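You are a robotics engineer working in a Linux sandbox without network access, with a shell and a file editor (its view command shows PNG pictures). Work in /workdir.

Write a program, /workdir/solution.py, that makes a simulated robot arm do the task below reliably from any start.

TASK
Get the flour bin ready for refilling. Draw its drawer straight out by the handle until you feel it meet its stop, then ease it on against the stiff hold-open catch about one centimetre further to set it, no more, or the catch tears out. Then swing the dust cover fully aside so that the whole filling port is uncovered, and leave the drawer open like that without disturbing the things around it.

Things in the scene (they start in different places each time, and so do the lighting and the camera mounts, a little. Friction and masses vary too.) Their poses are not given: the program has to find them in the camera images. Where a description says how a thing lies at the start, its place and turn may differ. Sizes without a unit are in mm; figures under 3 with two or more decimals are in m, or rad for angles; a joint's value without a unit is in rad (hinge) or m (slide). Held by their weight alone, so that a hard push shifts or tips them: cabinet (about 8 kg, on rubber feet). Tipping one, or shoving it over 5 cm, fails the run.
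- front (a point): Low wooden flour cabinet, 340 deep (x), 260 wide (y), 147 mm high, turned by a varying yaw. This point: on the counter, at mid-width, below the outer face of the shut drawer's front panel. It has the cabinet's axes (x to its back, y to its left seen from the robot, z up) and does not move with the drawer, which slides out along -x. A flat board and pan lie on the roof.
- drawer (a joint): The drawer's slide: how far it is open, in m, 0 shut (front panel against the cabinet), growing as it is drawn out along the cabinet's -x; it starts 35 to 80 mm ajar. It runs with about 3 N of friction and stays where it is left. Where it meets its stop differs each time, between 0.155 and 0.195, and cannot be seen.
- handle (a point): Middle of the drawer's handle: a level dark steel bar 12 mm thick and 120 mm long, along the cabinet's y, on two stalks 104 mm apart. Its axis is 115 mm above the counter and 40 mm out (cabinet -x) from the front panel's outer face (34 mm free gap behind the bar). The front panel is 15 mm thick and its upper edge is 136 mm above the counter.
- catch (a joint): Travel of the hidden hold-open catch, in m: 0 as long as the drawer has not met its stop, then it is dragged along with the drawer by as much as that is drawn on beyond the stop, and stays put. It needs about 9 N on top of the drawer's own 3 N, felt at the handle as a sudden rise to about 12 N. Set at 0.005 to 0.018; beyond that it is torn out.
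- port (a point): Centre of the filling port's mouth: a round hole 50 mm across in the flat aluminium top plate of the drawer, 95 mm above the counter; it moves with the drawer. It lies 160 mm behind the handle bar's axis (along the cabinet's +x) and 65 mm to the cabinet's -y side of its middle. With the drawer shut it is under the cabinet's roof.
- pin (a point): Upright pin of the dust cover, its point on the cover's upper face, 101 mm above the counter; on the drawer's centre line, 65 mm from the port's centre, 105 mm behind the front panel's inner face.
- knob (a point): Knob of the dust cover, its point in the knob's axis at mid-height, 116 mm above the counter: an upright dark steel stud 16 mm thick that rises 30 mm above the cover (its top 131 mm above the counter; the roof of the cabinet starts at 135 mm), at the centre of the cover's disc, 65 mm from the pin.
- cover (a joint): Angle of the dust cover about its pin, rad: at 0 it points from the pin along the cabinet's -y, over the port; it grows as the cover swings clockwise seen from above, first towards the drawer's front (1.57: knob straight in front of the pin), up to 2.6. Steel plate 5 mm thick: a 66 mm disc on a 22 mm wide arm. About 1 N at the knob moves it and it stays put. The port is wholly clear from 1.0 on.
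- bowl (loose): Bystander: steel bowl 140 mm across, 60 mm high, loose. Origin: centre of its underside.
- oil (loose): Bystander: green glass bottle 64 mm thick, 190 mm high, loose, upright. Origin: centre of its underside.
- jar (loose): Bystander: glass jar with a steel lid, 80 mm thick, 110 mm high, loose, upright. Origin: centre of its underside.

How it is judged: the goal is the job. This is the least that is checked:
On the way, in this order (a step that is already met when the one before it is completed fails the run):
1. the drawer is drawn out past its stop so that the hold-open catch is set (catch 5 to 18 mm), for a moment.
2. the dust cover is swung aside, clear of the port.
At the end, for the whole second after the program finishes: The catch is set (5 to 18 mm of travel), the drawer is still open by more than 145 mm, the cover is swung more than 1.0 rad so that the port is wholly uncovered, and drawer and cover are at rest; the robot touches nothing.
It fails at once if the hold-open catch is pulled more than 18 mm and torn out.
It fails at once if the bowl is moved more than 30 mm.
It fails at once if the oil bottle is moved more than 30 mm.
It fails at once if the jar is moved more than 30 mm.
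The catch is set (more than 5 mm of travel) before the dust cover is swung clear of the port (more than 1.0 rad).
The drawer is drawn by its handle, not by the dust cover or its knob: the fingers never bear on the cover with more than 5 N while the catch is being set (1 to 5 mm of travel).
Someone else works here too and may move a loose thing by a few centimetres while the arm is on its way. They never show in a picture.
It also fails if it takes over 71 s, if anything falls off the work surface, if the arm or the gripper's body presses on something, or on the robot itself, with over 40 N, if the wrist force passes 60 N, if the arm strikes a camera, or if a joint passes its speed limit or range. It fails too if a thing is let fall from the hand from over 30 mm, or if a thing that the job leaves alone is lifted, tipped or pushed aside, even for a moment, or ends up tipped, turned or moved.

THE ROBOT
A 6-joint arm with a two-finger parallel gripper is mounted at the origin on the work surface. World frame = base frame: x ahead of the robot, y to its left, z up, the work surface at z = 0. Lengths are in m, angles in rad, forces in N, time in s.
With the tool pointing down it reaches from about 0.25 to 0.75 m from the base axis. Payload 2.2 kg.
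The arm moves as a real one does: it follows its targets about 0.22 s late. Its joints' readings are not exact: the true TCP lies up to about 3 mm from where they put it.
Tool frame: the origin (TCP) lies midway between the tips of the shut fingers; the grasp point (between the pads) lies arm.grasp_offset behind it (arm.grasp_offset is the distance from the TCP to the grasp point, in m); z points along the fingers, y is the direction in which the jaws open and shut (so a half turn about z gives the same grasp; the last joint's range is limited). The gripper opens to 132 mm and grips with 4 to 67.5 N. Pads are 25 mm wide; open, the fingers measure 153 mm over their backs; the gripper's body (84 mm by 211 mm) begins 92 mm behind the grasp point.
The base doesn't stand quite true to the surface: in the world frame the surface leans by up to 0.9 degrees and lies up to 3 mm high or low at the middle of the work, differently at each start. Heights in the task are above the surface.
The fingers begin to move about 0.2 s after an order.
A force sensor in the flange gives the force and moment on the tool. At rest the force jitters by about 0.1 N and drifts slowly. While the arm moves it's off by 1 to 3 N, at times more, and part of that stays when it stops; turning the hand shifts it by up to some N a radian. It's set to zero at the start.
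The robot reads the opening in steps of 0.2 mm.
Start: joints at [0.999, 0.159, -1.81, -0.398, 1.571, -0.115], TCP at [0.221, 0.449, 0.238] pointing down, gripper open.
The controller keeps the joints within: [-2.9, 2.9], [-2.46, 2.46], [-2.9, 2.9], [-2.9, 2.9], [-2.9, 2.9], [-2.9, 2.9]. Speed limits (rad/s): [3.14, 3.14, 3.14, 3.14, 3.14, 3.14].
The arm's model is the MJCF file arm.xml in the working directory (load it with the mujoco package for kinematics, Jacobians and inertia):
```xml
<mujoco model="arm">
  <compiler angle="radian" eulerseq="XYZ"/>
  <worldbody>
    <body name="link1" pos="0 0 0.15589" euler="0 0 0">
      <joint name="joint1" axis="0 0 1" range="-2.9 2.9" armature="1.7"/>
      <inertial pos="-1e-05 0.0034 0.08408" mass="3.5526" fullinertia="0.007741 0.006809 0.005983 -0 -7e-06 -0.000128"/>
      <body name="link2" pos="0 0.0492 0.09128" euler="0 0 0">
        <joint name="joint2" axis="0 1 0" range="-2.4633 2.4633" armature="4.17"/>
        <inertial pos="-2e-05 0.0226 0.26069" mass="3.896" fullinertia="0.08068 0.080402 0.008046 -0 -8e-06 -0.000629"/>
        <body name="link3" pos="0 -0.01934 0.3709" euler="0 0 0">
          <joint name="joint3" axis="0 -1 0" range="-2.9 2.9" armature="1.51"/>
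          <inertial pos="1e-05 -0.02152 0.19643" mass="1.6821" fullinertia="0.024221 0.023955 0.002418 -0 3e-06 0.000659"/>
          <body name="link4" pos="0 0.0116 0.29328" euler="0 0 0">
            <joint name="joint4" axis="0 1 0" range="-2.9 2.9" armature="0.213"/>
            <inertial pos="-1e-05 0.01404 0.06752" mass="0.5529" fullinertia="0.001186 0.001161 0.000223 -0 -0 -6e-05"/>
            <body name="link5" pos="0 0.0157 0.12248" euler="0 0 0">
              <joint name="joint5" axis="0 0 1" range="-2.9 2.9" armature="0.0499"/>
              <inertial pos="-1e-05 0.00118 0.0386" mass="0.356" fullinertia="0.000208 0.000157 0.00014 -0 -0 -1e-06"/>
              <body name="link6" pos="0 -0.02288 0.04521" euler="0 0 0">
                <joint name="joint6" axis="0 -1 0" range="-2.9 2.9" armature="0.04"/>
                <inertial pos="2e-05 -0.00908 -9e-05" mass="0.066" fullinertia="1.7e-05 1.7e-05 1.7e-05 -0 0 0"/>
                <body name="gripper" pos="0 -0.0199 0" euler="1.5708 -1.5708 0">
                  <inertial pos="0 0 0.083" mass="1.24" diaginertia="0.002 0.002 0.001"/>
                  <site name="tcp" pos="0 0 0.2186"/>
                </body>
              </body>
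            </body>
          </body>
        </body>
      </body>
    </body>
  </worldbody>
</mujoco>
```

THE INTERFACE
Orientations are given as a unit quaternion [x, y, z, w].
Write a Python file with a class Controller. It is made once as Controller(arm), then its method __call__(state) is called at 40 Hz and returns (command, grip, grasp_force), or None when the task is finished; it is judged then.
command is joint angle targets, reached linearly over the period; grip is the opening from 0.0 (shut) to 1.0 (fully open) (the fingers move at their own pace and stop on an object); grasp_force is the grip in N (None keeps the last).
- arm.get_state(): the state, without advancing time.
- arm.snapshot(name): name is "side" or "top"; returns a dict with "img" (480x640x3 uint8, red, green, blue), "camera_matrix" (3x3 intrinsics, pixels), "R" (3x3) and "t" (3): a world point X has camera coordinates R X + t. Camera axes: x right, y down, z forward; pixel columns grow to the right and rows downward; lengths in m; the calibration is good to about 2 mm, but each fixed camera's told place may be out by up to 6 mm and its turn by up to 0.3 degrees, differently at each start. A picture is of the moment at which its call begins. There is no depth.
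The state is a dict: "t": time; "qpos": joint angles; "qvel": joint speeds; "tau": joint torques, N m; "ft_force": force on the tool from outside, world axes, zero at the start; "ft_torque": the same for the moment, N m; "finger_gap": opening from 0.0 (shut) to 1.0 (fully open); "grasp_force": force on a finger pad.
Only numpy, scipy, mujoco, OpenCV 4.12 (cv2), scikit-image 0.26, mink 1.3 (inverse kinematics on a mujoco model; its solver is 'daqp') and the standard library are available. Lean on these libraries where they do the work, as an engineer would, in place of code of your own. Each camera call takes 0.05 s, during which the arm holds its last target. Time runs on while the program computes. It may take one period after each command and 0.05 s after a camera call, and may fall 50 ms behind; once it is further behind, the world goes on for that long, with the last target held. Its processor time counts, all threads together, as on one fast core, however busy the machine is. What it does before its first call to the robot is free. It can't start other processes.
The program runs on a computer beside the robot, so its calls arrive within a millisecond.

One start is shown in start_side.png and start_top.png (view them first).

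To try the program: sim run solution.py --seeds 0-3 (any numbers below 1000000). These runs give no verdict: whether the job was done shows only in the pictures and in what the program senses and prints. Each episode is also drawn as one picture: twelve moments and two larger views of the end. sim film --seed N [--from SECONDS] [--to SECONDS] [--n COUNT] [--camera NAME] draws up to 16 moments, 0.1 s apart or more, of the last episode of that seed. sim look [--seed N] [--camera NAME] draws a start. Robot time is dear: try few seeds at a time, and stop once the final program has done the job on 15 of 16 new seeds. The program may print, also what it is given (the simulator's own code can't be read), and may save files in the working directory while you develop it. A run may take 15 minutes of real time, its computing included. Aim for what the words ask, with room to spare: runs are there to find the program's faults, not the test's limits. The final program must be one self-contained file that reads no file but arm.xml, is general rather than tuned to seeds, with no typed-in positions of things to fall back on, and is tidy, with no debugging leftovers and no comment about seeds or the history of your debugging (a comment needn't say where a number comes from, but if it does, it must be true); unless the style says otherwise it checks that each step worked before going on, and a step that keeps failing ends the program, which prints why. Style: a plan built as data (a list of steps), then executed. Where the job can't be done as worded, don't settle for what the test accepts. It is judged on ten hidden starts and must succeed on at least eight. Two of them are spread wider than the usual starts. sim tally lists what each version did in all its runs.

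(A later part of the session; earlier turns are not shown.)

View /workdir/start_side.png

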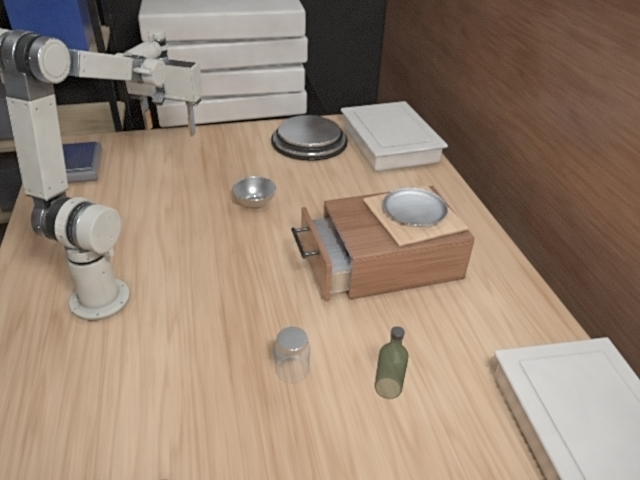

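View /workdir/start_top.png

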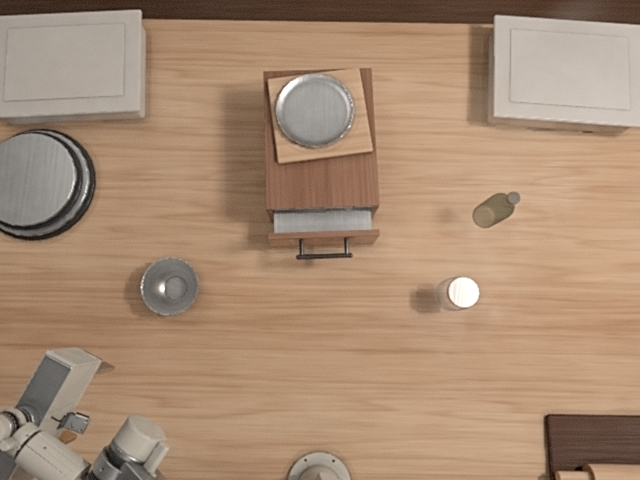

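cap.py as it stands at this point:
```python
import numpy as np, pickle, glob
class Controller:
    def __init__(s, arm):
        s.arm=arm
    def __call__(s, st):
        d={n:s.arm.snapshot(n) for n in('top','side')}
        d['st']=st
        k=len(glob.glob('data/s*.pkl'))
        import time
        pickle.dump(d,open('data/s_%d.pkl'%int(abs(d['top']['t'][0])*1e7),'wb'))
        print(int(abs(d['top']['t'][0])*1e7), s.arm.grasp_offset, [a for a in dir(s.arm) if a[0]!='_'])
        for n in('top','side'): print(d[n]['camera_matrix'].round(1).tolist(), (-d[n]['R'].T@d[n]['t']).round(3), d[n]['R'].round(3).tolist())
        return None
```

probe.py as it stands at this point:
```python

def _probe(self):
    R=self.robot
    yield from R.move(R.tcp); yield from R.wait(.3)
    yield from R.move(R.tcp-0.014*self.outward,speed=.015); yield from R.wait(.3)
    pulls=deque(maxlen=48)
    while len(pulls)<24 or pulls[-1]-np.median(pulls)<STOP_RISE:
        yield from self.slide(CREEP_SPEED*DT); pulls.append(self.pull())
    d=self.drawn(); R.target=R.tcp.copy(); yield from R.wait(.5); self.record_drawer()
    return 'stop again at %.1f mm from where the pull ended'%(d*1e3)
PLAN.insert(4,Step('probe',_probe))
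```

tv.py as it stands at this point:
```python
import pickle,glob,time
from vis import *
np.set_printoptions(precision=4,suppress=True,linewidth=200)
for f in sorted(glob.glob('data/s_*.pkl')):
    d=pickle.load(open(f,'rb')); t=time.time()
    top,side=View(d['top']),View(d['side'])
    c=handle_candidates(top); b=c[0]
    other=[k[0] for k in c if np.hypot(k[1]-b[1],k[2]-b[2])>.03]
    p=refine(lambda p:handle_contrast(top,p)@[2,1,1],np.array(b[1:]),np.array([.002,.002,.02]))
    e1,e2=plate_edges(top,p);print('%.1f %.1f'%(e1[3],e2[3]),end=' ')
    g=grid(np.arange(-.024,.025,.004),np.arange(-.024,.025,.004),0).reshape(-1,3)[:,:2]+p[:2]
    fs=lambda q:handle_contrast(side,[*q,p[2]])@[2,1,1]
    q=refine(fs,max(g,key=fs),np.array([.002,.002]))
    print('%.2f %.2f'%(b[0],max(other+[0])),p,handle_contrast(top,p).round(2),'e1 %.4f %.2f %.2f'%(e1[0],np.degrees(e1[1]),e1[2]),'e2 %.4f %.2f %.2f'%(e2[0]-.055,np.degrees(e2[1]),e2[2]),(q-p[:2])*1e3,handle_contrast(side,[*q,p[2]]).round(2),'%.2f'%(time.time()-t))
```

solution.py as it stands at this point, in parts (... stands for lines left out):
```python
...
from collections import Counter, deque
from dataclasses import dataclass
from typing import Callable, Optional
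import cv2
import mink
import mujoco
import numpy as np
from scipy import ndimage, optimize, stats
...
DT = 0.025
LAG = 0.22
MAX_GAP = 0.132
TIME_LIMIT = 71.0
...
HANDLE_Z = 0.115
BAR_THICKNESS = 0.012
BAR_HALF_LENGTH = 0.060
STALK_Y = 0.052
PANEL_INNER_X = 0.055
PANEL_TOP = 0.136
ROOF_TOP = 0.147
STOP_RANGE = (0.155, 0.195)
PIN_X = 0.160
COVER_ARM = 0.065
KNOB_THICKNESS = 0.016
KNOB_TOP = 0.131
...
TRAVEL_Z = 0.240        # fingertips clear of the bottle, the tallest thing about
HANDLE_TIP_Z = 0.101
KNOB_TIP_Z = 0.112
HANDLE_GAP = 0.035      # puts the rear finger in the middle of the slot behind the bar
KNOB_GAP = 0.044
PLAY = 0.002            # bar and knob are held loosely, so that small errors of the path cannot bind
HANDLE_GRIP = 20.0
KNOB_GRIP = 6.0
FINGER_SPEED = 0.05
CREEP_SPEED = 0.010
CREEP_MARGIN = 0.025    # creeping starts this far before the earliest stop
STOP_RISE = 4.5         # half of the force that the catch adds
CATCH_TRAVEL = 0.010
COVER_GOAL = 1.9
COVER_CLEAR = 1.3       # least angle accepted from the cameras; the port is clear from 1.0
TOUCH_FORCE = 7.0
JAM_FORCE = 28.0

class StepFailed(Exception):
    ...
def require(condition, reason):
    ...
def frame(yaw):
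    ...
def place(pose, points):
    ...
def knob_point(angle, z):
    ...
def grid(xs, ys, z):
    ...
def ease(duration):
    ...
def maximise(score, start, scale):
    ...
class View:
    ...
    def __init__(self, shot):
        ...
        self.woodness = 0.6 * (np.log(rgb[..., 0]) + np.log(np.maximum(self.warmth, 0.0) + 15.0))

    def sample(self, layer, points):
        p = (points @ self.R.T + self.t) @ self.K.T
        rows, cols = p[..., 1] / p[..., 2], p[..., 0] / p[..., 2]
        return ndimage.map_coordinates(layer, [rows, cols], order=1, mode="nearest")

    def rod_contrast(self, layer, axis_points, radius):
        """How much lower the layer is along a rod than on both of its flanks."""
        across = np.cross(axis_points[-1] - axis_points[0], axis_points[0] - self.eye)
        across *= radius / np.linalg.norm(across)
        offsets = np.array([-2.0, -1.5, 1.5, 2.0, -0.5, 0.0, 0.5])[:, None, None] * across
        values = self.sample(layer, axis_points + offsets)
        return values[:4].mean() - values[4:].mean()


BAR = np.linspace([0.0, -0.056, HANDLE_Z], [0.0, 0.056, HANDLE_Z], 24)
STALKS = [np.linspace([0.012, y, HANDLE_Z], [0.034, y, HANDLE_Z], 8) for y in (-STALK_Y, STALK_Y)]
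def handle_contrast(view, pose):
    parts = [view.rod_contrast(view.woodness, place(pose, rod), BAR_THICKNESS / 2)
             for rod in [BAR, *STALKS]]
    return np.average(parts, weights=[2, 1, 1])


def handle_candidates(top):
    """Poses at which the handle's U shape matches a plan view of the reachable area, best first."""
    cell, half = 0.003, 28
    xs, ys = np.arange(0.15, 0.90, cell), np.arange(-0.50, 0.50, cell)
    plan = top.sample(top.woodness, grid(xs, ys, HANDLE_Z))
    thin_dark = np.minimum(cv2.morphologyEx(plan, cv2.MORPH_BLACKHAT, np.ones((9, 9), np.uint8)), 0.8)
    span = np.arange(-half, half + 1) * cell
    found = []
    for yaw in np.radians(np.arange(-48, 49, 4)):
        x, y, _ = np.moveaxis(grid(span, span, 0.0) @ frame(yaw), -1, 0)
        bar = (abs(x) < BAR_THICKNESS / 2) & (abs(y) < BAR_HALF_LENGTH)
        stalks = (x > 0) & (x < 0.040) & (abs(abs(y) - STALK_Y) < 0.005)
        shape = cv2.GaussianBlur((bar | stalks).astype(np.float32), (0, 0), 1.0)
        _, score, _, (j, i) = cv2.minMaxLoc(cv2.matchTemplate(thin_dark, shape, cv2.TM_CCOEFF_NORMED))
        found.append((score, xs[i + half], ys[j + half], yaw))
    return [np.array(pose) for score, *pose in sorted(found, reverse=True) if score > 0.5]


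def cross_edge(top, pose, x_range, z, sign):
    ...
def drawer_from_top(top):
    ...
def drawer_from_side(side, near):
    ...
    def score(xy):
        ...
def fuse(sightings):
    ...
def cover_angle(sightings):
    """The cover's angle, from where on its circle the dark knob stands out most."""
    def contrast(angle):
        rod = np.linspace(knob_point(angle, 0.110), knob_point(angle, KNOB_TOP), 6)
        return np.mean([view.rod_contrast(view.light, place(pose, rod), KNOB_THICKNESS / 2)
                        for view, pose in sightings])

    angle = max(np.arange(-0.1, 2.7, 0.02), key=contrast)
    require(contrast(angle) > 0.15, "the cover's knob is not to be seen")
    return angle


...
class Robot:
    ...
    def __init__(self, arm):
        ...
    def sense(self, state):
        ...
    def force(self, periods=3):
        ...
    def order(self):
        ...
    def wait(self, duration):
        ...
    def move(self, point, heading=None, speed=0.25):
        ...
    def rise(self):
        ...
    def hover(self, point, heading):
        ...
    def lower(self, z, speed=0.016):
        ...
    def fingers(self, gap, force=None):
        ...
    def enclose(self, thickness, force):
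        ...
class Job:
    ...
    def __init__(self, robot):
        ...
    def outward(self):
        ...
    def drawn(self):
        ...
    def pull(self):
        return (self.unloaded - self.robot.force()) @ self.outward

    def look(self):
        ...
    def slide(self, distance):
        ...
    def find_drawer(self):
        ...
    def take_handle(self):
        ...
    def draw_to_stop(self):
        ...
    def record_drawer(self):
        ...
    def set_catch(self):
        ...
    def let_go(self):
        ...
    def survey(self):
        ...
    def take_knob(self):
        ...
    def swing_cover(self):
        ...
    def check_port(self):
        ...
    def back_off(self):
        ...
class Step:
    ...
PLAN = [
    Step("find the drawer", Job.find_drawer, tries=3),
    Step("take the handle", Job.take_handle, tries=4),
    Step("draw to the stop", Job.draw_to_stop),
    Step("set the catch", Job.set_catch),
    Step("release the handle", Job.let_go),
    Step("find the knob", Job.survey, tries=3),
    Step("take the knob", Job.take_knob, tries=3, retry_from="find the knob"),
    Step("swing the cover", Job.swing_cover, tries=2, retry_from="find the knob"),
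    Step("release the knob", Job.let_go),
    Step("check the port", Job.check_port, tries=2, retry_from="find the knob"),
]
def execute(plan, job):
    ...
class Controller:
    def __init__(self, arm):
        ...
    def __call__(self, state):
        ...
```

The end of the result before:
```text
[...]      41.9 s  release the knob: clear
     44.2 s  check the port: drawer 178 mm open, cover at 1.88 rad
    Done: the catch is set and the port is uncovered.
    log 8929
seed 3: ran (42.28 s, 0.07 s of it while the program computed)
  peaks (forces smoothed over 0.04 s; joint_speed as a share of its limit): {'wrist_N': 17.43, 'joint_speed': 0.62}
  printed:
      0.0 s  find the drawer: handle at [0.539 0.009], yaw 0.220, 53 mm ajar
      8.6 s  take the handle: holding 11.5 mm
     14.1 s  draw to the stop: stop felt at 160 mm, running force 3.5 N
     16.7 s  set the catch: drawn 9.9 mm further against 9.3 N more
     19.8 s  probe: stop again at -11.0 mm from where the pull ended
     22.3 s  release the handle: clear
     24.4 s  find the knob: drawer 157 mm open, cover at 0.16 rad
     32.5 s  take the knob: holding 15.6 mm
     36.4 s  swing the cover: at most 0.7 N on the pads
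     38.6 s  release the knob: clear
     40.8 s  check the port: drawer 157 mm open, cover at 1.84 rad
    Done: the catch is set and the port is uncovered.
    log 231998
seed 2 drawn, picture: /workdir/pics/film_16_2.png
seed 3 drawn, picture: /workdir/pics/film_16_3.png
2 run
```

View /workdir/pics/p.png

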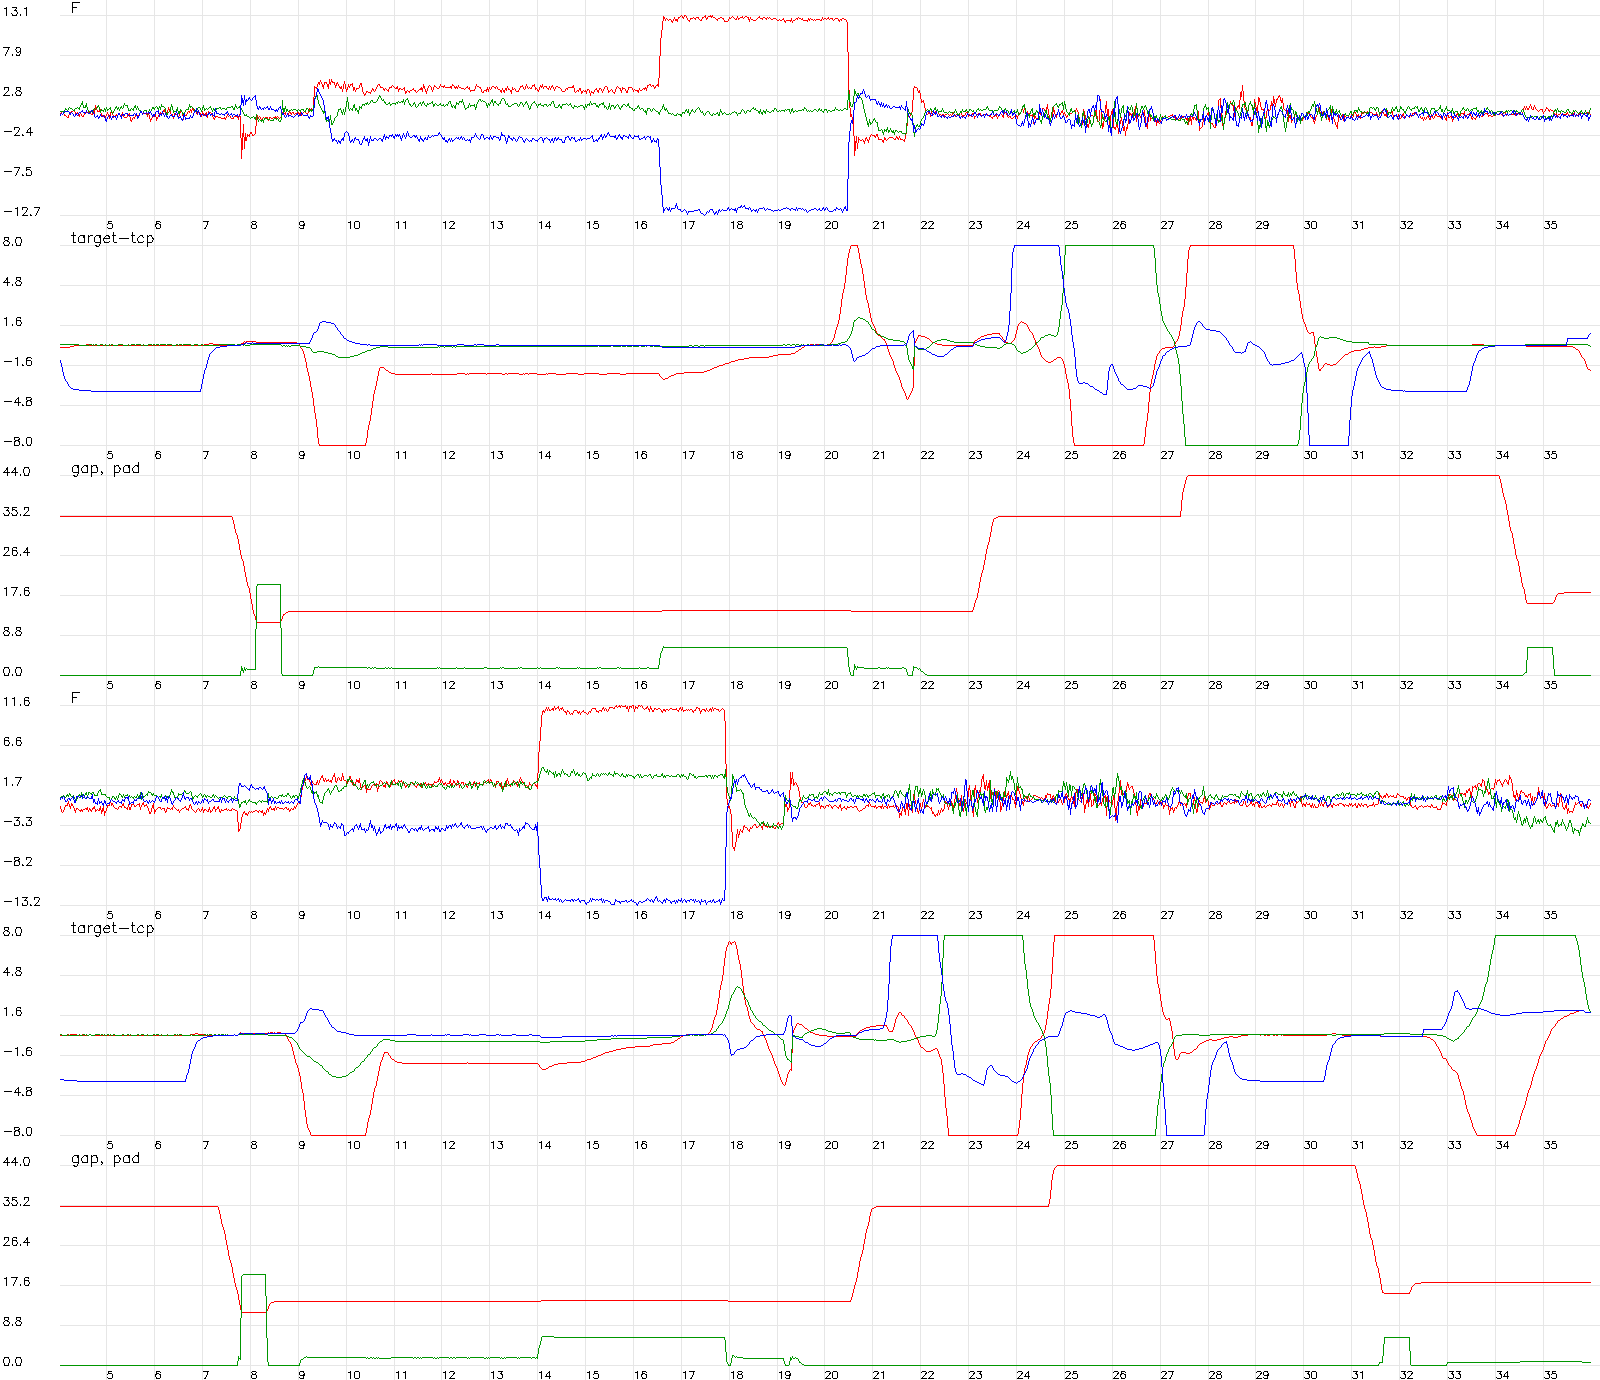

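```bash
cd /workdir; python3 - <<'E'
s=open('solution.py').read()
def rep(a,b):
    global s
    assert s.count(a)==1,a
    s=s.replace(a,b)
rep('''        return (self.unloaded - self.robot.force()) @ self.outward
''','''        """Pull on the handle, from wrist and pads alike. One loaded pad reads half its load."""
        at_wrist = (self.unloaded - self.robot.force(2)) @ self.outward
        return (at_wrist + 2 * self.robot.pad_force) / 2
''')
rep("STOP_RISE = 4.5         # half of the force that the catch adds","STOP_RISE = 4.0         # the catch adds about 9 N")
open('solution.py','w').write(s)
s=open('probe.py').read()
s=s.replace("while len(pulls)<24 or pulls[-1]-np.median(pulls)<STOP_RISE:","while len(pulls)<24 or pulls[-1]-self.running<STOP_RISE:")
open('probe.py','w').write(s)
E
cat solution.py probe.py devtail.py > dev.py; sim run dev.py --seeds 4-6
cat > tk.py <<'E'
import pickle,glob
from solution import *
ims=[]
for f in sorted(glob.glob('data/r_*.pkl')):
    sh=pickle.load(open(f,'rb'))['shots']
    for i in (2,len(sh)-2):
        if i<2 or i>=len(sh): continue
        top,side=View(sh[i]),View(sh[i+1]); p,o=drawer_from_top(top); sp=drawer_from_side(side,p)
        S=[(top,p)]+([(side,sp)] if sp is not None else [])
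        A=np.arange(-.1,2.7,.02)
        C=np.array([[v.rod_contrast(v.light,place(q,np.linspace(knob_point(a,.11),knob_point(a,KNOB_TOP),6)),.008) for a in A] for v,q in S])
        m=C.mean(0); k=m.argmax(); print(f,i,'a %.2f'%A[k],'best %.2f'%m[k],'2nd %.2f'%m[abs(A-A[k])>.3].max(),'each',A[C.argmax(1)].round(2),C.max(1).round(2),'yaw %.3f'%p[2], 'side contrast %.2f'%(handle_contrast(side,sp) if sp is not None else 0))
        row=[]
        for (v,q),s in zip(S,sh[i:i+2]):
            pr=lambda X:(lambda u:u[:2]/u[2])(v.K@(v.R@place(q,X)+v.t))
            c=pr([.13,0,.1]).astype(int); im=cv2.resize(s['img'][c[1]-50:c[1]+50,c[0]-60:c[0]+60,::-1],None,fx=3.5,fy=3.5,interpolation=cv2.INTER_CUBIC)
            u=(pr(knob_point(A[k],KNOB_TOP))-c+[60.5,50.5])*3.5; cv2.circle(im,tuple(u.astype(int)),2,(0,0,255),-1); row.append(im)
        ims.append(np.hstack(row+[np.zeros_like(row[0])]*(2-len(row))))
cv2.imwrite('pics/k.png',np.vstack([np.hstack(ims[i:i+2]) for i in range(0,min(len(ims),14),2)]))
E
python3 tk.py
```

View /workdir/pics/k.png

```text
seed 4: ran (44.18 s, 0.17 s of it while the program computed)
  peaks (forces smoothed over 0.04 s; joint_speed as a share of its limit): {'wrist_N': 14.79, 'joint_speed': 0.5}
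  printed:
      0.0 s  find the drawer: handle at [0.516 0.061], yaw -0.156, 50 mm ajar
      8.5 s  take the handle: holding 11.5 mm
     15.6 s  draw to the stop: stop felt at 176 mm, running force 3.1 N
     18.3 s  set the catch: drawn 9.9 mm further against 8.8 N more
     22.5 s  probe: stop again at -0.1 mm from where the pull ended
     24.9 s  release the handle: clear
     26.7 s  find the knob: drawer 187 mm open, cover at 0.18 rad
     34.5 s  take the knob: holding 15.8 mm
     38.4 s  swing the cover: at most 0.6 N on the pads
     40.6 s  release the knob: clear
     42.7 s  check the port: drawer 187 mm open, cover at 1.94 rad
    Done: the catch is set and the port is uncovered.
    log 258218
seed 5: ran (42.98 s, 0.17 s of it while the program computed)
  peaks (forces smoothed over 0.04 s; joint_speed as a share of its limit): {'wrist_N': 13.27, 'joint_speed': 0.4}
  printed:
      0.0 s  find the drawer: handle at [0.592 0.066], yaw -0.313, 50 mm ajar
      8.7 s  take the handle: holding 11.5 mm
     13.6 s  draw to the stop: stop felt at 155 mm, running force 3.2 N
     16.4 s  set the catch: drawn 9.9 mm further against 8.9 N more
     20.6 s  probe: stop again at -0.1 mm from where the pull ended
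     23.0 s  release the handle: clear
     24.8 s  find the knob: drawer 164 mm open, cover at 0.08 rad
     33.0 s  take the knob: holding 15.6 mm
     37.0 s  swing the cover: at most 0.6 N on the pads
     39.3 s  release the knob: clear
     41.5 s  check the port: drawer 164 mm open, cover at 1.92 rad
    Done: the catch is set and the port is uncovered.
    log 205110
seed 6: ran (48.35 s, 0.1 s of it while the program computed)
  peaks (forces smoothed over 0.04 s; joint_speed as a share of its limit): {'wrist_N': 14.11, 'joint_speed': 0.63}
  printed:
      0.0 s  find the drawer: handle at [ 0.554 -0.099], yaw 0.202, 62 mm ajar
      9.0 s  take the handle: holding 11.5 mm
     17.9 s  draw to the stop: stop felt at 197 mm, running force 3.3 N
     20.7 s  set the catch: drawn 9.9 mm further against 9.0 N more
     24.9 s  probe: stop again at -0.0 mm from where the pull ended
     27.3 s  release the handle: clear
     29.8 s  find the knob: drawer 203 mm open, cover at 0.16 rad
     38.3 s  take the knob: holding 15.8 mm
     42.2 s  swing the cover: at most 0.6 N on the pads
     44.5 s  release the knob: clear
     46.9 s  check the port: drawer 203 mm open, cover at 1.92 rad
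    Done: the catch is set and the port is uncovered.
    log 29962
seed 4 drawn, picture: /workdir/pics/film_19_4.png
seed 5 drawn, picture: /workdir/pics/film_19_5.png
seed 6 drawn, picture: /workdir/pics/film_19_6.png
3 run
data/r_137667.pkl 2 a 0.12 best 0.66 2nd 0.03 each [0.1  0.14] [0.61 0.76] yaw -0.087 side contrast 0.54
data/r_137667.pkl 6 a 1.88 best 0.74 2nd 0.40 each [0.36 1.86] [0.8  0.95] yaw -0.088 side contrast 0.54
data/r_205110.pkl 2 a 0.08 best 0.68 2nd 0.03 each [0.08 0.08] [0.66 0.7 ] yaw -0.311 side contrast 0.56
data/r_205110.pkl 4 a 1.92 best 0.75 2nd 0.36 each [0.38 1.86] [0.74 0.92] yaw -0.311 side contrast 0.56
data/r_231998.pkl 2 a 0.16 best 0.93 2nd 0.03 each [0.08 0.16] [0.75 1.21] yaw 0.220 side contrast 0.59
data/r_231998.pkl 4 a 1.84 best 0.92 2nd 0.31 each [0.38 1.78] [0.8  1.08] yaw 0.219 side contrast 0.59
data/r_258218.pkl 2 a 0.18 best 0.53 2nd 0.04 each [0.2  0.18] [0.71 0.37] yaw -0.155 side contrast 0.47
data/r_258218.pkl 4 a 1.94 best 0.47 2nd 0.33 each [1.94 1.92] [0.68 0.27] yaw -0.156 side contrast 0.47
data/r_29962.pkl 2 a 0.16 best 0.64 2nd 0.01 each [0.14 0.16] [0.54 0.76] yaw 0.203 side contrast 0.68
data/r_29962.pkl 4 a 1.92 best 0.70 2nd 0.25 each [0.32 1.92] [0.59 0.83] yaw 0.204 side contrast 0.68
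data/r_348431.pkl 2 a 0.22 best 0.51 2nd 0.05 each [0.16 0.22] [0.55 0.54] yaw 0.145 side contrast 0.58
data/r_348431.pkl 4 a 1.98 best 0.49 2nd 0.37 each [0.38 1.82] [0.86 0.52] yaw 0.144 side contrast 0.59
data/r_8929.pkl 2 a 0.06 best 0.88 2nd 0.08 each [0.04 0.06] [0.62 1.16] yaw 0.054 side contrast 0.60
data/r_8929.pkl 4 a 1.88 best 1.07 2nd 0.52 each [0.34 1.74] [0.88 1.63] yaw 0.053 side contrast 0.60
```

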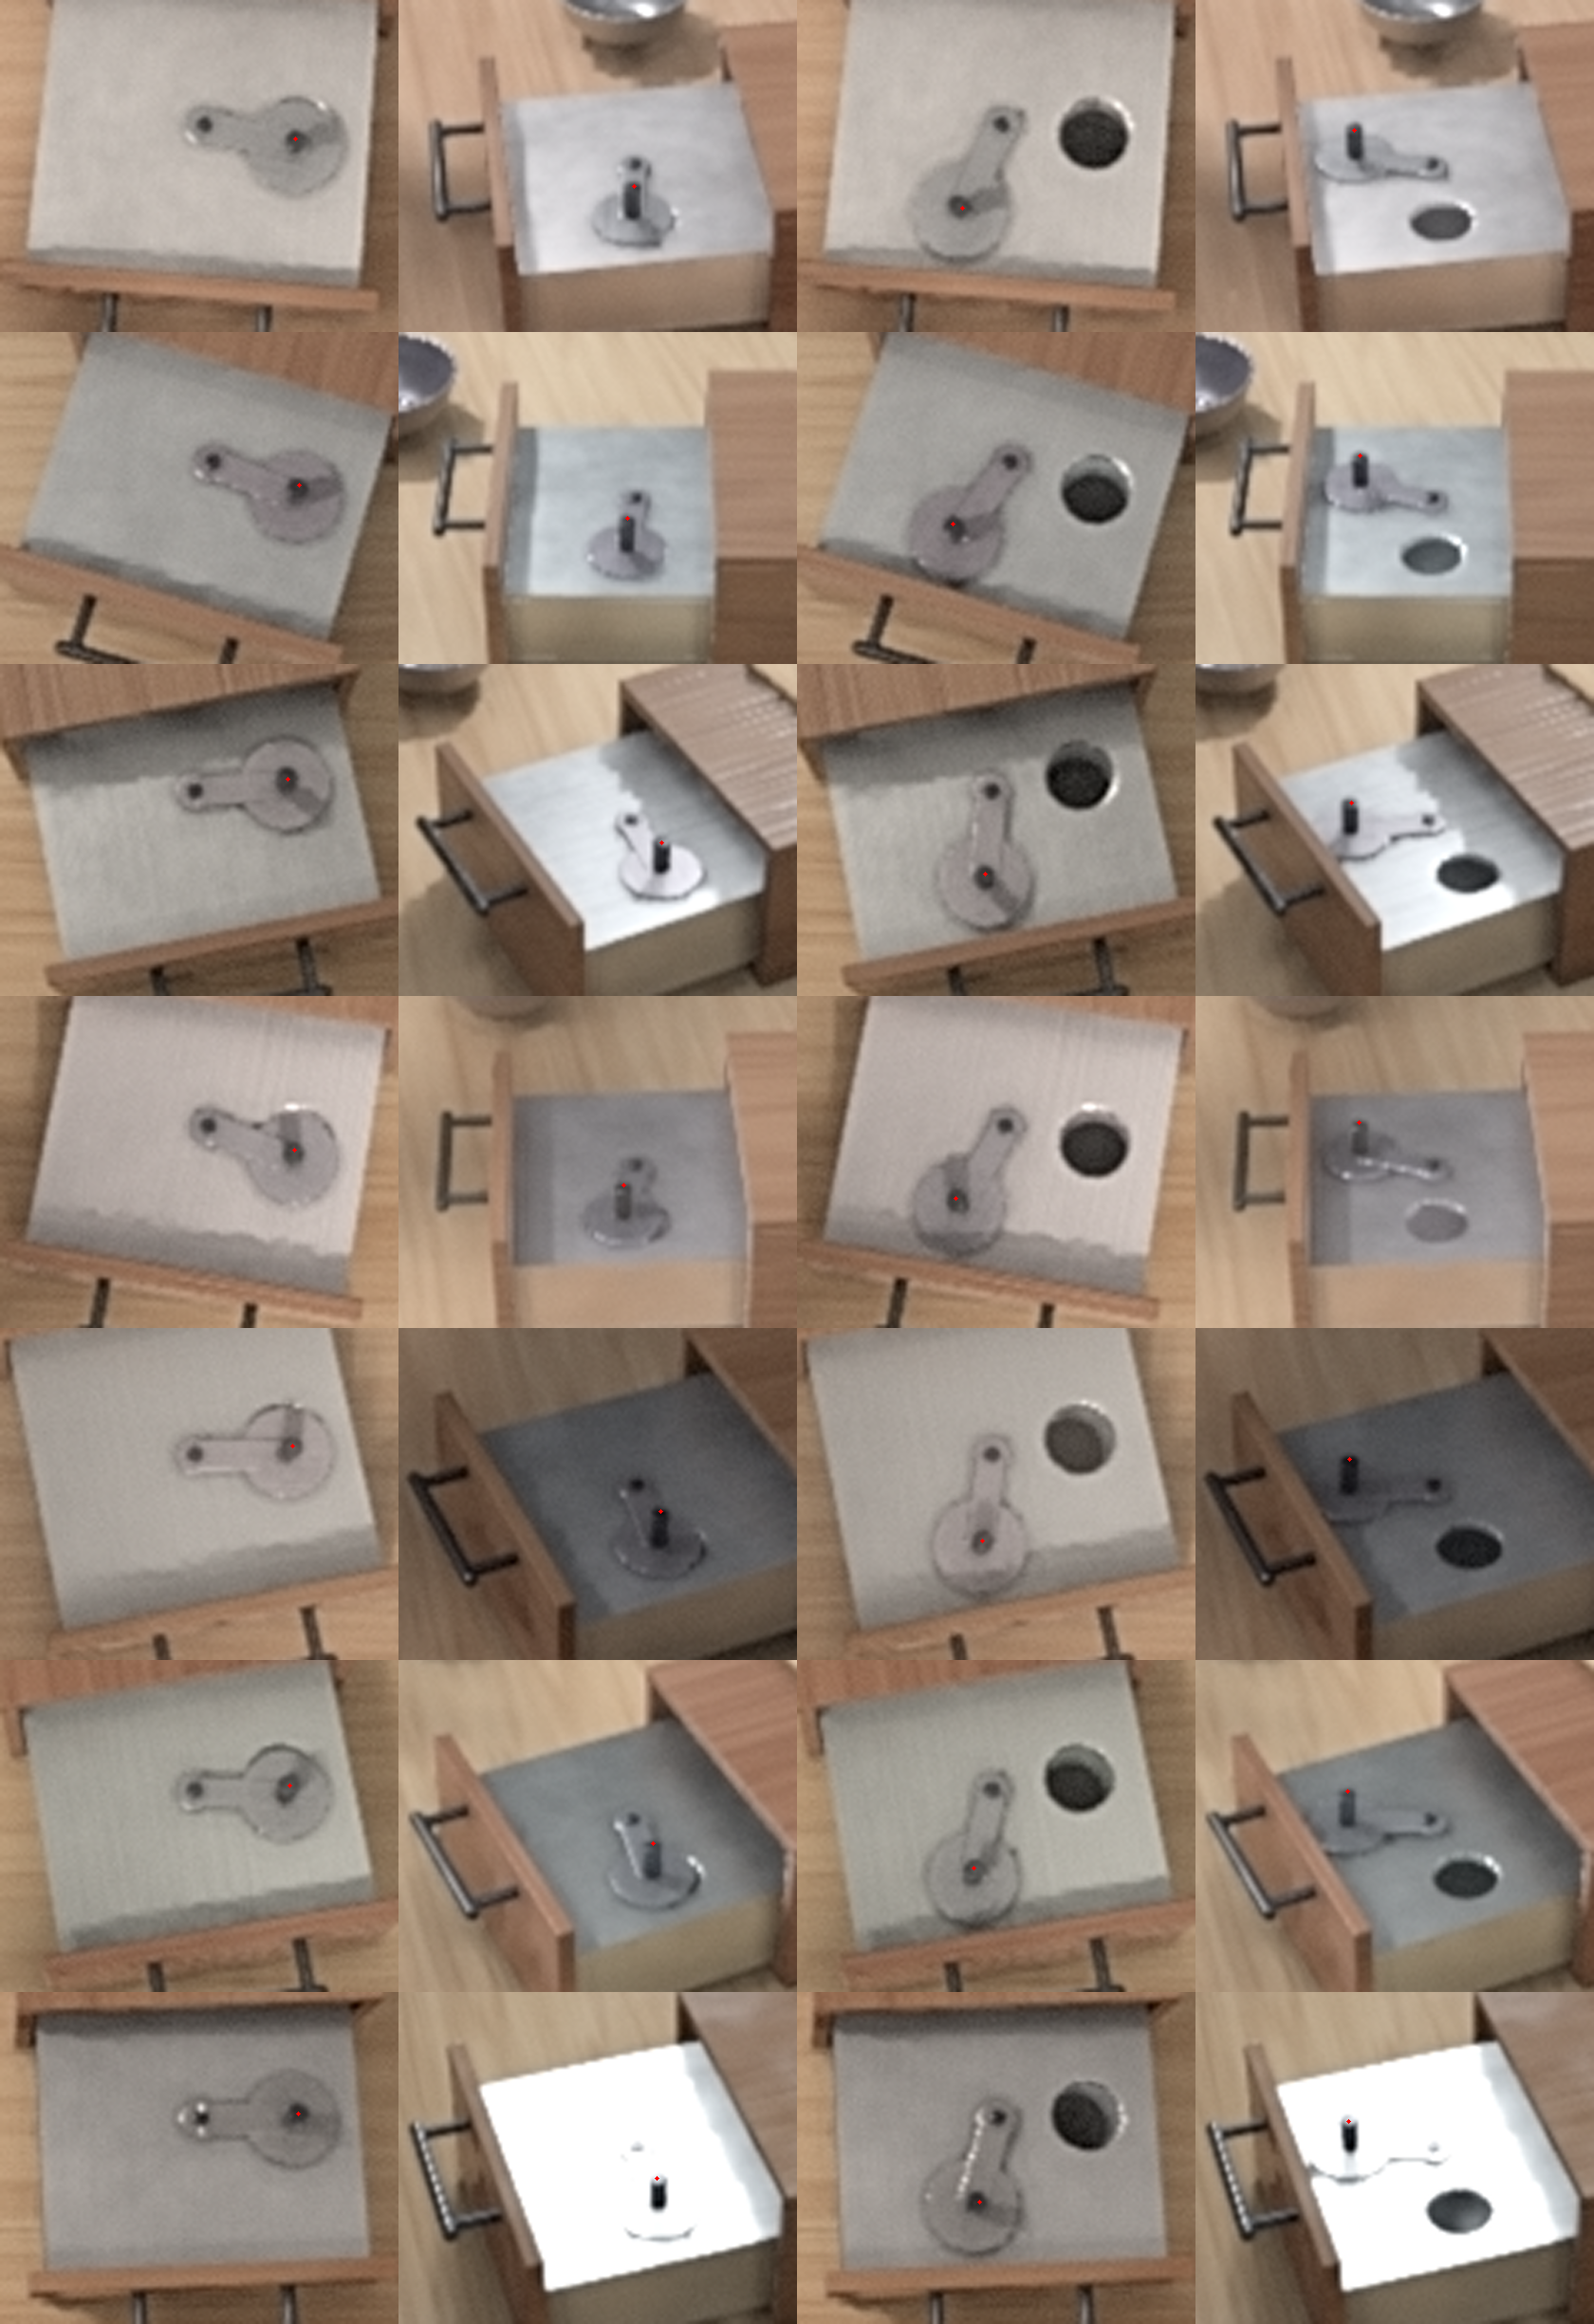

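```bash
cd /workdir; python3 - <<'E'
s=open('solution.py').read()
def rep(a,b):
    global s
    assert s.count(a)==1,a
    s=s.replace(a,b)
rep('''    def rod_contrast(self, layer, axis_points, radius):
        """How much lower the layer is along a rod than on both of its flanks."""''','''    def rod_contrast(self, layer, axis_points, radius):
        """How much lower the layer is along a rod than on each of its two flanks."""''')
rep("return values[:4].mean() - values[4:].mean()","return np.array([values[:2].mean(), values[2:4].mean()]) - values[4:].mean()")
rep("BAR_THICKNESS / 2)\n             for rod","BAR_THICKNESS / 2).mean()\n             for rod")
rep("KNOB_THICKNESS / 2)\n","KNOB_THICKNESS / 2).min()\n")
rep('''    """The cover's angle, from where on its circle the dark knob stands out most."""''','''    """The cover's angle, from where on its circle the dark knob stands out most.

    The weaker flank counts, which tells the knob from the rim of the open port.
    """''')
rep("contrast(angle) > 0.15","contrast(angle) > 0.1")
open('solution.py','w').write(s)
s=open('tk.py').read().replace(",.008) for",",.008).min() for"); open('tk.py','w').write(s)
E
python3 tk.py
sed -i '/print/d;/for n in(.top.,.side.): print/d' cap.py; sim run cap.py --seeds 100-119 | tail -1
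cat > tv.py <<'E'
import pickle,glob,time
from solution import *
np.set_printoptions(precision=3,suppress=True,linewidth=200)
for f in sorted(glob.glob('data/s_*.pkl')):
    d=pickle.load(open(f,'rb'))
    top,side=View(d['top']),View(d['side'])
    p,o=drawer_from_top(top); q=drawer_from_side(side,p); F=fuse([(top,p),(side,q)])
    worst=0;bad=0
    for g,c in [(1,(.45,.45,.45)),(1,(1.4,1.4,1.4)),(1,(.88,1,1.15)),(1,(1.12,1,.85)),(.7,(1,1,1))]:
        s=dict(d['top']); s['img']=np.clip(255*(s['img']/255)**g*c+np.random.randn(480,640,3)*3,0,255).astype(np.uint8)
        try: p2,o2=drawer_from_top(View(s)); worst=np.maximum(worst,abs(np.r_[p2-p,o2-o])*1e3)
        except StepFailed: bad+=1;print('   fail',g,c)
    print(p,'%.3f'%o,'side-top',(q-p)[:2]*1e3,'fused-top',(F-p)[:2]*1e3,'%.2f %.2f'%(handle_contrast(top,p),handle_contrast(side,q)),worst,bad)
d=pickle.load(open(sorted(glob.glob('data/s_8929.pkl'))[0],'rb'))
P=[d[n]['camera_matrix']@np.c_[d[n]['R'],d[n]['t']] for n in('top','side')]
X=cv2.triangulatePoints(*P,np.array([[76.],[425]]),np.array([[145.],[94]]));X=X[:3,0]/X[3,0];print('wrist cam rel tcp',X-[.2203,.4483,.2376])
E
python3 tv.py
```

```text
data/r_137667.pkl 2 a 0.12 best 0.59 2nd 0.01 each [0.1  0.12] [0.52 0.69] yaw -0.087 side contrast 0.54
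data/r_137667.pkl 6 a 1.98 best 0.66 2nd 0.31 each [2.   1.88] [0.58 0.93] yaw -0.088 side contrast 0.54
data/r_205110.pkl 2 a 0.08 best 0.57 2nd 0.01 each [0.08 0.08] [0.53 0.61] yaw -0.311 side contrast 0.56
data/r_205110.pkl 4 a 1.94 best 0.70 2nd 0.24 each [1.96 1.86] [0.56 0.91] yaw -0.311 side contrast 0.56
data/r_231998.pkl 2 a 0.16 best 0.90 2nd 0.00 each [0.08 0.16] [0.75 1.2 ] yaw 0.220 side contrast 0.59
data/r_231998.pkl 4 a 1.84 best 0.90 2nd 0.24 each [1.84 1.78] [0.75 1.06] yaw 0.219 side contrast 0.59
data/r_258218.pkl 2 a 0.20 best 0.51 2nd 0.00 each [0.2  0.18] [0.7  0.33] yaw -0.155 side contrast 0.47
data/r_258218.pkl 4 a 1.94 best 0.43 2nd 0.18 each [1.94 1.9 ] [0.66 0.21] yaw -0.156 side contrast 0.47
data/r_29962.pkl 2 a 0.14 best 0.62 2nd -0.01 each [0.12 0.16] [0.51 0.75] yaw 0.203 side contrast 0.68
data/r_29962.pkl 4 a 1.92 best 0.68 2nd 0.18 each [1.92 1.92] [0.54 0.82] yaw 0.204 side contrast 0.68
data/r_348431.pkl 2 a 0.20 best 0.47 2nd 0.04 each [0.18 0.22] [0.55 0.45] yaw 0.145 side contrast 0.58
data/r_348431.pkl 4 a 1.96 best 0.48 2nd 0.19 each [1.98 1.82] [0.5  0.51] yaw 0.144 side contrast 0.59
data/r_8929.pkl 2 a 0.06 best 0.87 2nd 0.05 each [0.06 0.06] [0.57 1.16] yaw 0.054 side contrast 0.60
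data/r_8929.pkl 4 a 1.82 best 1.02 2nd 0.42 each [1.88 1.74] [0.61 1.63] yaw 0.053 side contrast 0.60
20 run
   fail 1 (0.45, 0.45, 0.45)
   fail 0.7 (1, 1, 1)
[ 0.564  0.128 -0.072] 0.038 side-top [ 8.112 16.771] fused-top [1.74  1.827] 0.39 0.67 [5.588 0.608 4.866 8.111] 2
   fail 1 (0.45, 0.45, 0.45)
   fail 1 (0.88, 1, 1.15)
[ 0.497 -0.077 -0.201] 0.062 side-top [ 2.469 14.004] fused-top [0.24  2.739] 0.46 0.61 [ 0.767  4.081 10.393  1.155] 2
[ 0.489  0.06  -0.09 ] 0.075 side-top [-6.954  1.992] fused-top [-2.496  0.465] 0.70 0.58 [ 0.707  0.236 10.31   1.36 ] 0
[ 0.543  0.037 -0.297] 0.052 side-top [-1.364 -5.455] fused-top [-0.221 -0.848] 0.80 0.51 [0.431 1.319 3.239 2.581] 0
   fail 1 (0.45, 0.45, 0.45)
[0.55  0.118 0.222] 0.042 side-top [ 0.35  15.509] fused-top [-0.674  2.225] 0.77 0.59 [0.414 0.572 1.909 2.459] 1
[ 0.515  0.051 -0.327] 0.055 side-top [  0.697 -15.33 ] fused-top [ 1.032 -2.385] 0.44 0.66 [0.935 0.801 9.094 2.667] 0
[ 0.544 -0.082 -0.295] 0.038 side-top [ 6.516 16.427] fused-top [1.481 3.069] 0.75 0.76 [0.303 0.804 8.092 2.566] 0
   fail 1 (0.45, 0.45, 0.45)
   fail 1 (1.12, 1, 0.85)
[ 0.514 -0.065  0.078] 0.037 side-top [-6.233 -2.173] fused-top [-2.353 -0.226] 0.70 0.68 [0.398 0.312 5.633 1.431] 2
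[ 0.469  0.028 -0.231] 0.073 side-top [-3.937  5.665] fused-top [-1.616  0.953] 0.50 0.65 [0.858 0.529 3.508 2.848] 0
   fail 1 (0.45, 0.45, 0.45)
   fail 1 (0.88, 1, 1.15)
[ 0.593  0.065 -0.313] 0.050 side-top [-0.643  7.913] fused-top [-0.755  1.192] 0.77 0.64 [0.305 0.198 6.722 0.777] 2
   fail 1 (0.45, 0.45, 0.45)
[0.477 0.079 0.074] 0.054 side-top [ -6.12  -19.898] fused-top [-1.516 -2.84 ] 0.36 0.35 [ 0.816  4.494  6.475 17.946] 1
   fail 1 (0.45, 0.45, 0.45)
[0.539 0.01  0.221] 0.053 side-top [-1.812 -9.551] fused-top [-0.068 -1.59 ] 0.50 0.48 [0.144 0.882 6.606 2.623] 1
   fail 1 (0.45, 0.45, 0.45)
[ 0.517  0.062 -0.157] 0.050 side-top [-2.699 -2.254] fused-top [-0.859 -0.272] 0.67 0.51 [0.22  0.513 5.734 1.285] 1
   fail 1 (1.12, 1, 0.85)
[ 0.567 -0.09  -0.034] 0.036 side-top [-8.079  1.904] fused-top [-3.226  0.78 ] 0.69 0.64 [0.566 0.796 6.341 0.808] 1
[ 0.535 -0.018  0.398] 0.074 side-top [-2.053 -8.593] fused-top [-0.267 -1.456] 0.74 0.65 [ 0.339  0.37   7.607 59.981] 0
   fail 1 (0.45, 0.45, 0.45)
[ 0.551 -0.1    0.201] 0.062 side-top [7.357 9.549] fused-top [2.261 1.654] 0.57 0.65 [ 0.323  0.634 14.892  0.517] 1
   fail 1 (0.45, 0.45, 0.45)
[ 0.488 -0.088  0.134] 0.075 side-top [-12.882   2.502] fused-top [-5.207  0.9  ] 0.73 0.46 [0.153 0.375 4.477 0.822] 1
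[0.574 0.016 0.096] 0.042 side-top [ -6.272 -10.145] fused-top [-1.601 -1.449] 0.37 0.49 [0.468 1.119 3.264 3.271] 0
   fail 1 (0.88, 1, 1.15)
   fail 0.7 (1, 1, 1)
[ 0.55   0.154 -0.158] 0.040 side-top [ 8.504 -8.202] fused-top [ 3.199 -1.299] 0.42 0.50 [2.259 0.731 2.696 4.23 ] 2
   fail 1 (0.45, 0.45, 0.45)
[ 0.577 -0.047  0.144] 0.052 side-top [  6.034 -14.994] fused-top [ 3.346 -3.317] 0.67 0.58 [0.171 1.327 7.779 1.352] 1
[ 0.461  0.101 -0.022] 0.072 side-top [10.129 -9.645] fused-top [ 3.805 -1.625] 0.44 0.53 [ 0.313  3.317 10.68  18.406] 0
   fail 1 (1.12, 1, 0.85)
[ 0.549  0.024 -0.138] 0.074 side-top [6.622 3.362] fused-top [2.197 0.326] 0.68 0.47 [ 0.326  0.366 12.934  0.926] 1
   fail 1 (0.45, 0.45, 0.45)
   fail 1 (0.88, 1, 1.15)
[ 0.503  0.088 -0.338] 0.048 side-top [ 7.858 -1.554] fused-top [ 2.719 -0.446] 0.49 0.44 [0.63  0.624 2.146 2.336] 2
   fail 1 (0.45, 0.45, 0.45)
[ 0.473 -0.016 -0.128] 0.061 side-top [ 7.571 -0.286] fused-top [ 2.757 -0.282] 0.54 0.60 [0.239 0.448 9.013 1.154] 1
[ 0.512 -0.18  -0.027] 0.040 side-top [-0.482 -5.724] fused-top [ 0.167 -1.407] 0.68 0.54 [0.74  0.551 4.813 2.676] 0
[ 0.489 -0.118 -0.111] 0.078 side-top [-8.772 -0.641] fused-top [-3.54   0.169] 0.56 0.74 [1.321 0.642 5.744 2.469] 0
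[0.509 0.137 0.224] 0.034 side-top [3.862 4.76 ] fused-top [1.064 0.494] 0.70 0.56 [0.202 0.884 5.647 1.968] 0
   fail 1 (0.45, 0.45, 0.45)
[ 0.573  0.169 -0.108] 0.035 side-top [11.853  2.113] fused-top [ 3.836 -0.145] 0.63 0.44 [0.33  0.336 5.452 2.211] 1
   fail 1 (0.45, 0.45, 0.45)
[ 0.569  0.047 -0.232] 0.039 side-top [-5.668 12.402] fused-top [-2.656  2.179] 0.56 0.43 [0.584 0.667 3.432 2.005] 1
   fail 1 (0.45, 0.45, 0.45)
[0.472 0.163 0.027] 0.068 side-top [-2.22 -1.95] fused-top [-0.682 -0.188] 0.73 0.59 [0.277 1.055 6.056 2.12 ] 1
   fail 0.7 (1, 1, 1)
[ 0.595  0.114 -0.492] 0.060 side-top [-4.976 -0.895] fused-top [-1.681  0.046] 0.49 0.60 [ 0.403  0.476 11.673  1.219] 1
   fail 1 (0.45, 0.45, 0.45)
   fail 1 (0.88, 1, 1.15)
   fail 0.7 (1, 1, 1)
[ 0.479 -0.099  0.053] 0.066 side-top [2.969 4.437] fused-top [0.964 0.852] 0.59 0.54 [0.081 2.084 8.046 0.568] 3
wrist cam rel tcp [-0.014 -0.033  0.126]
```

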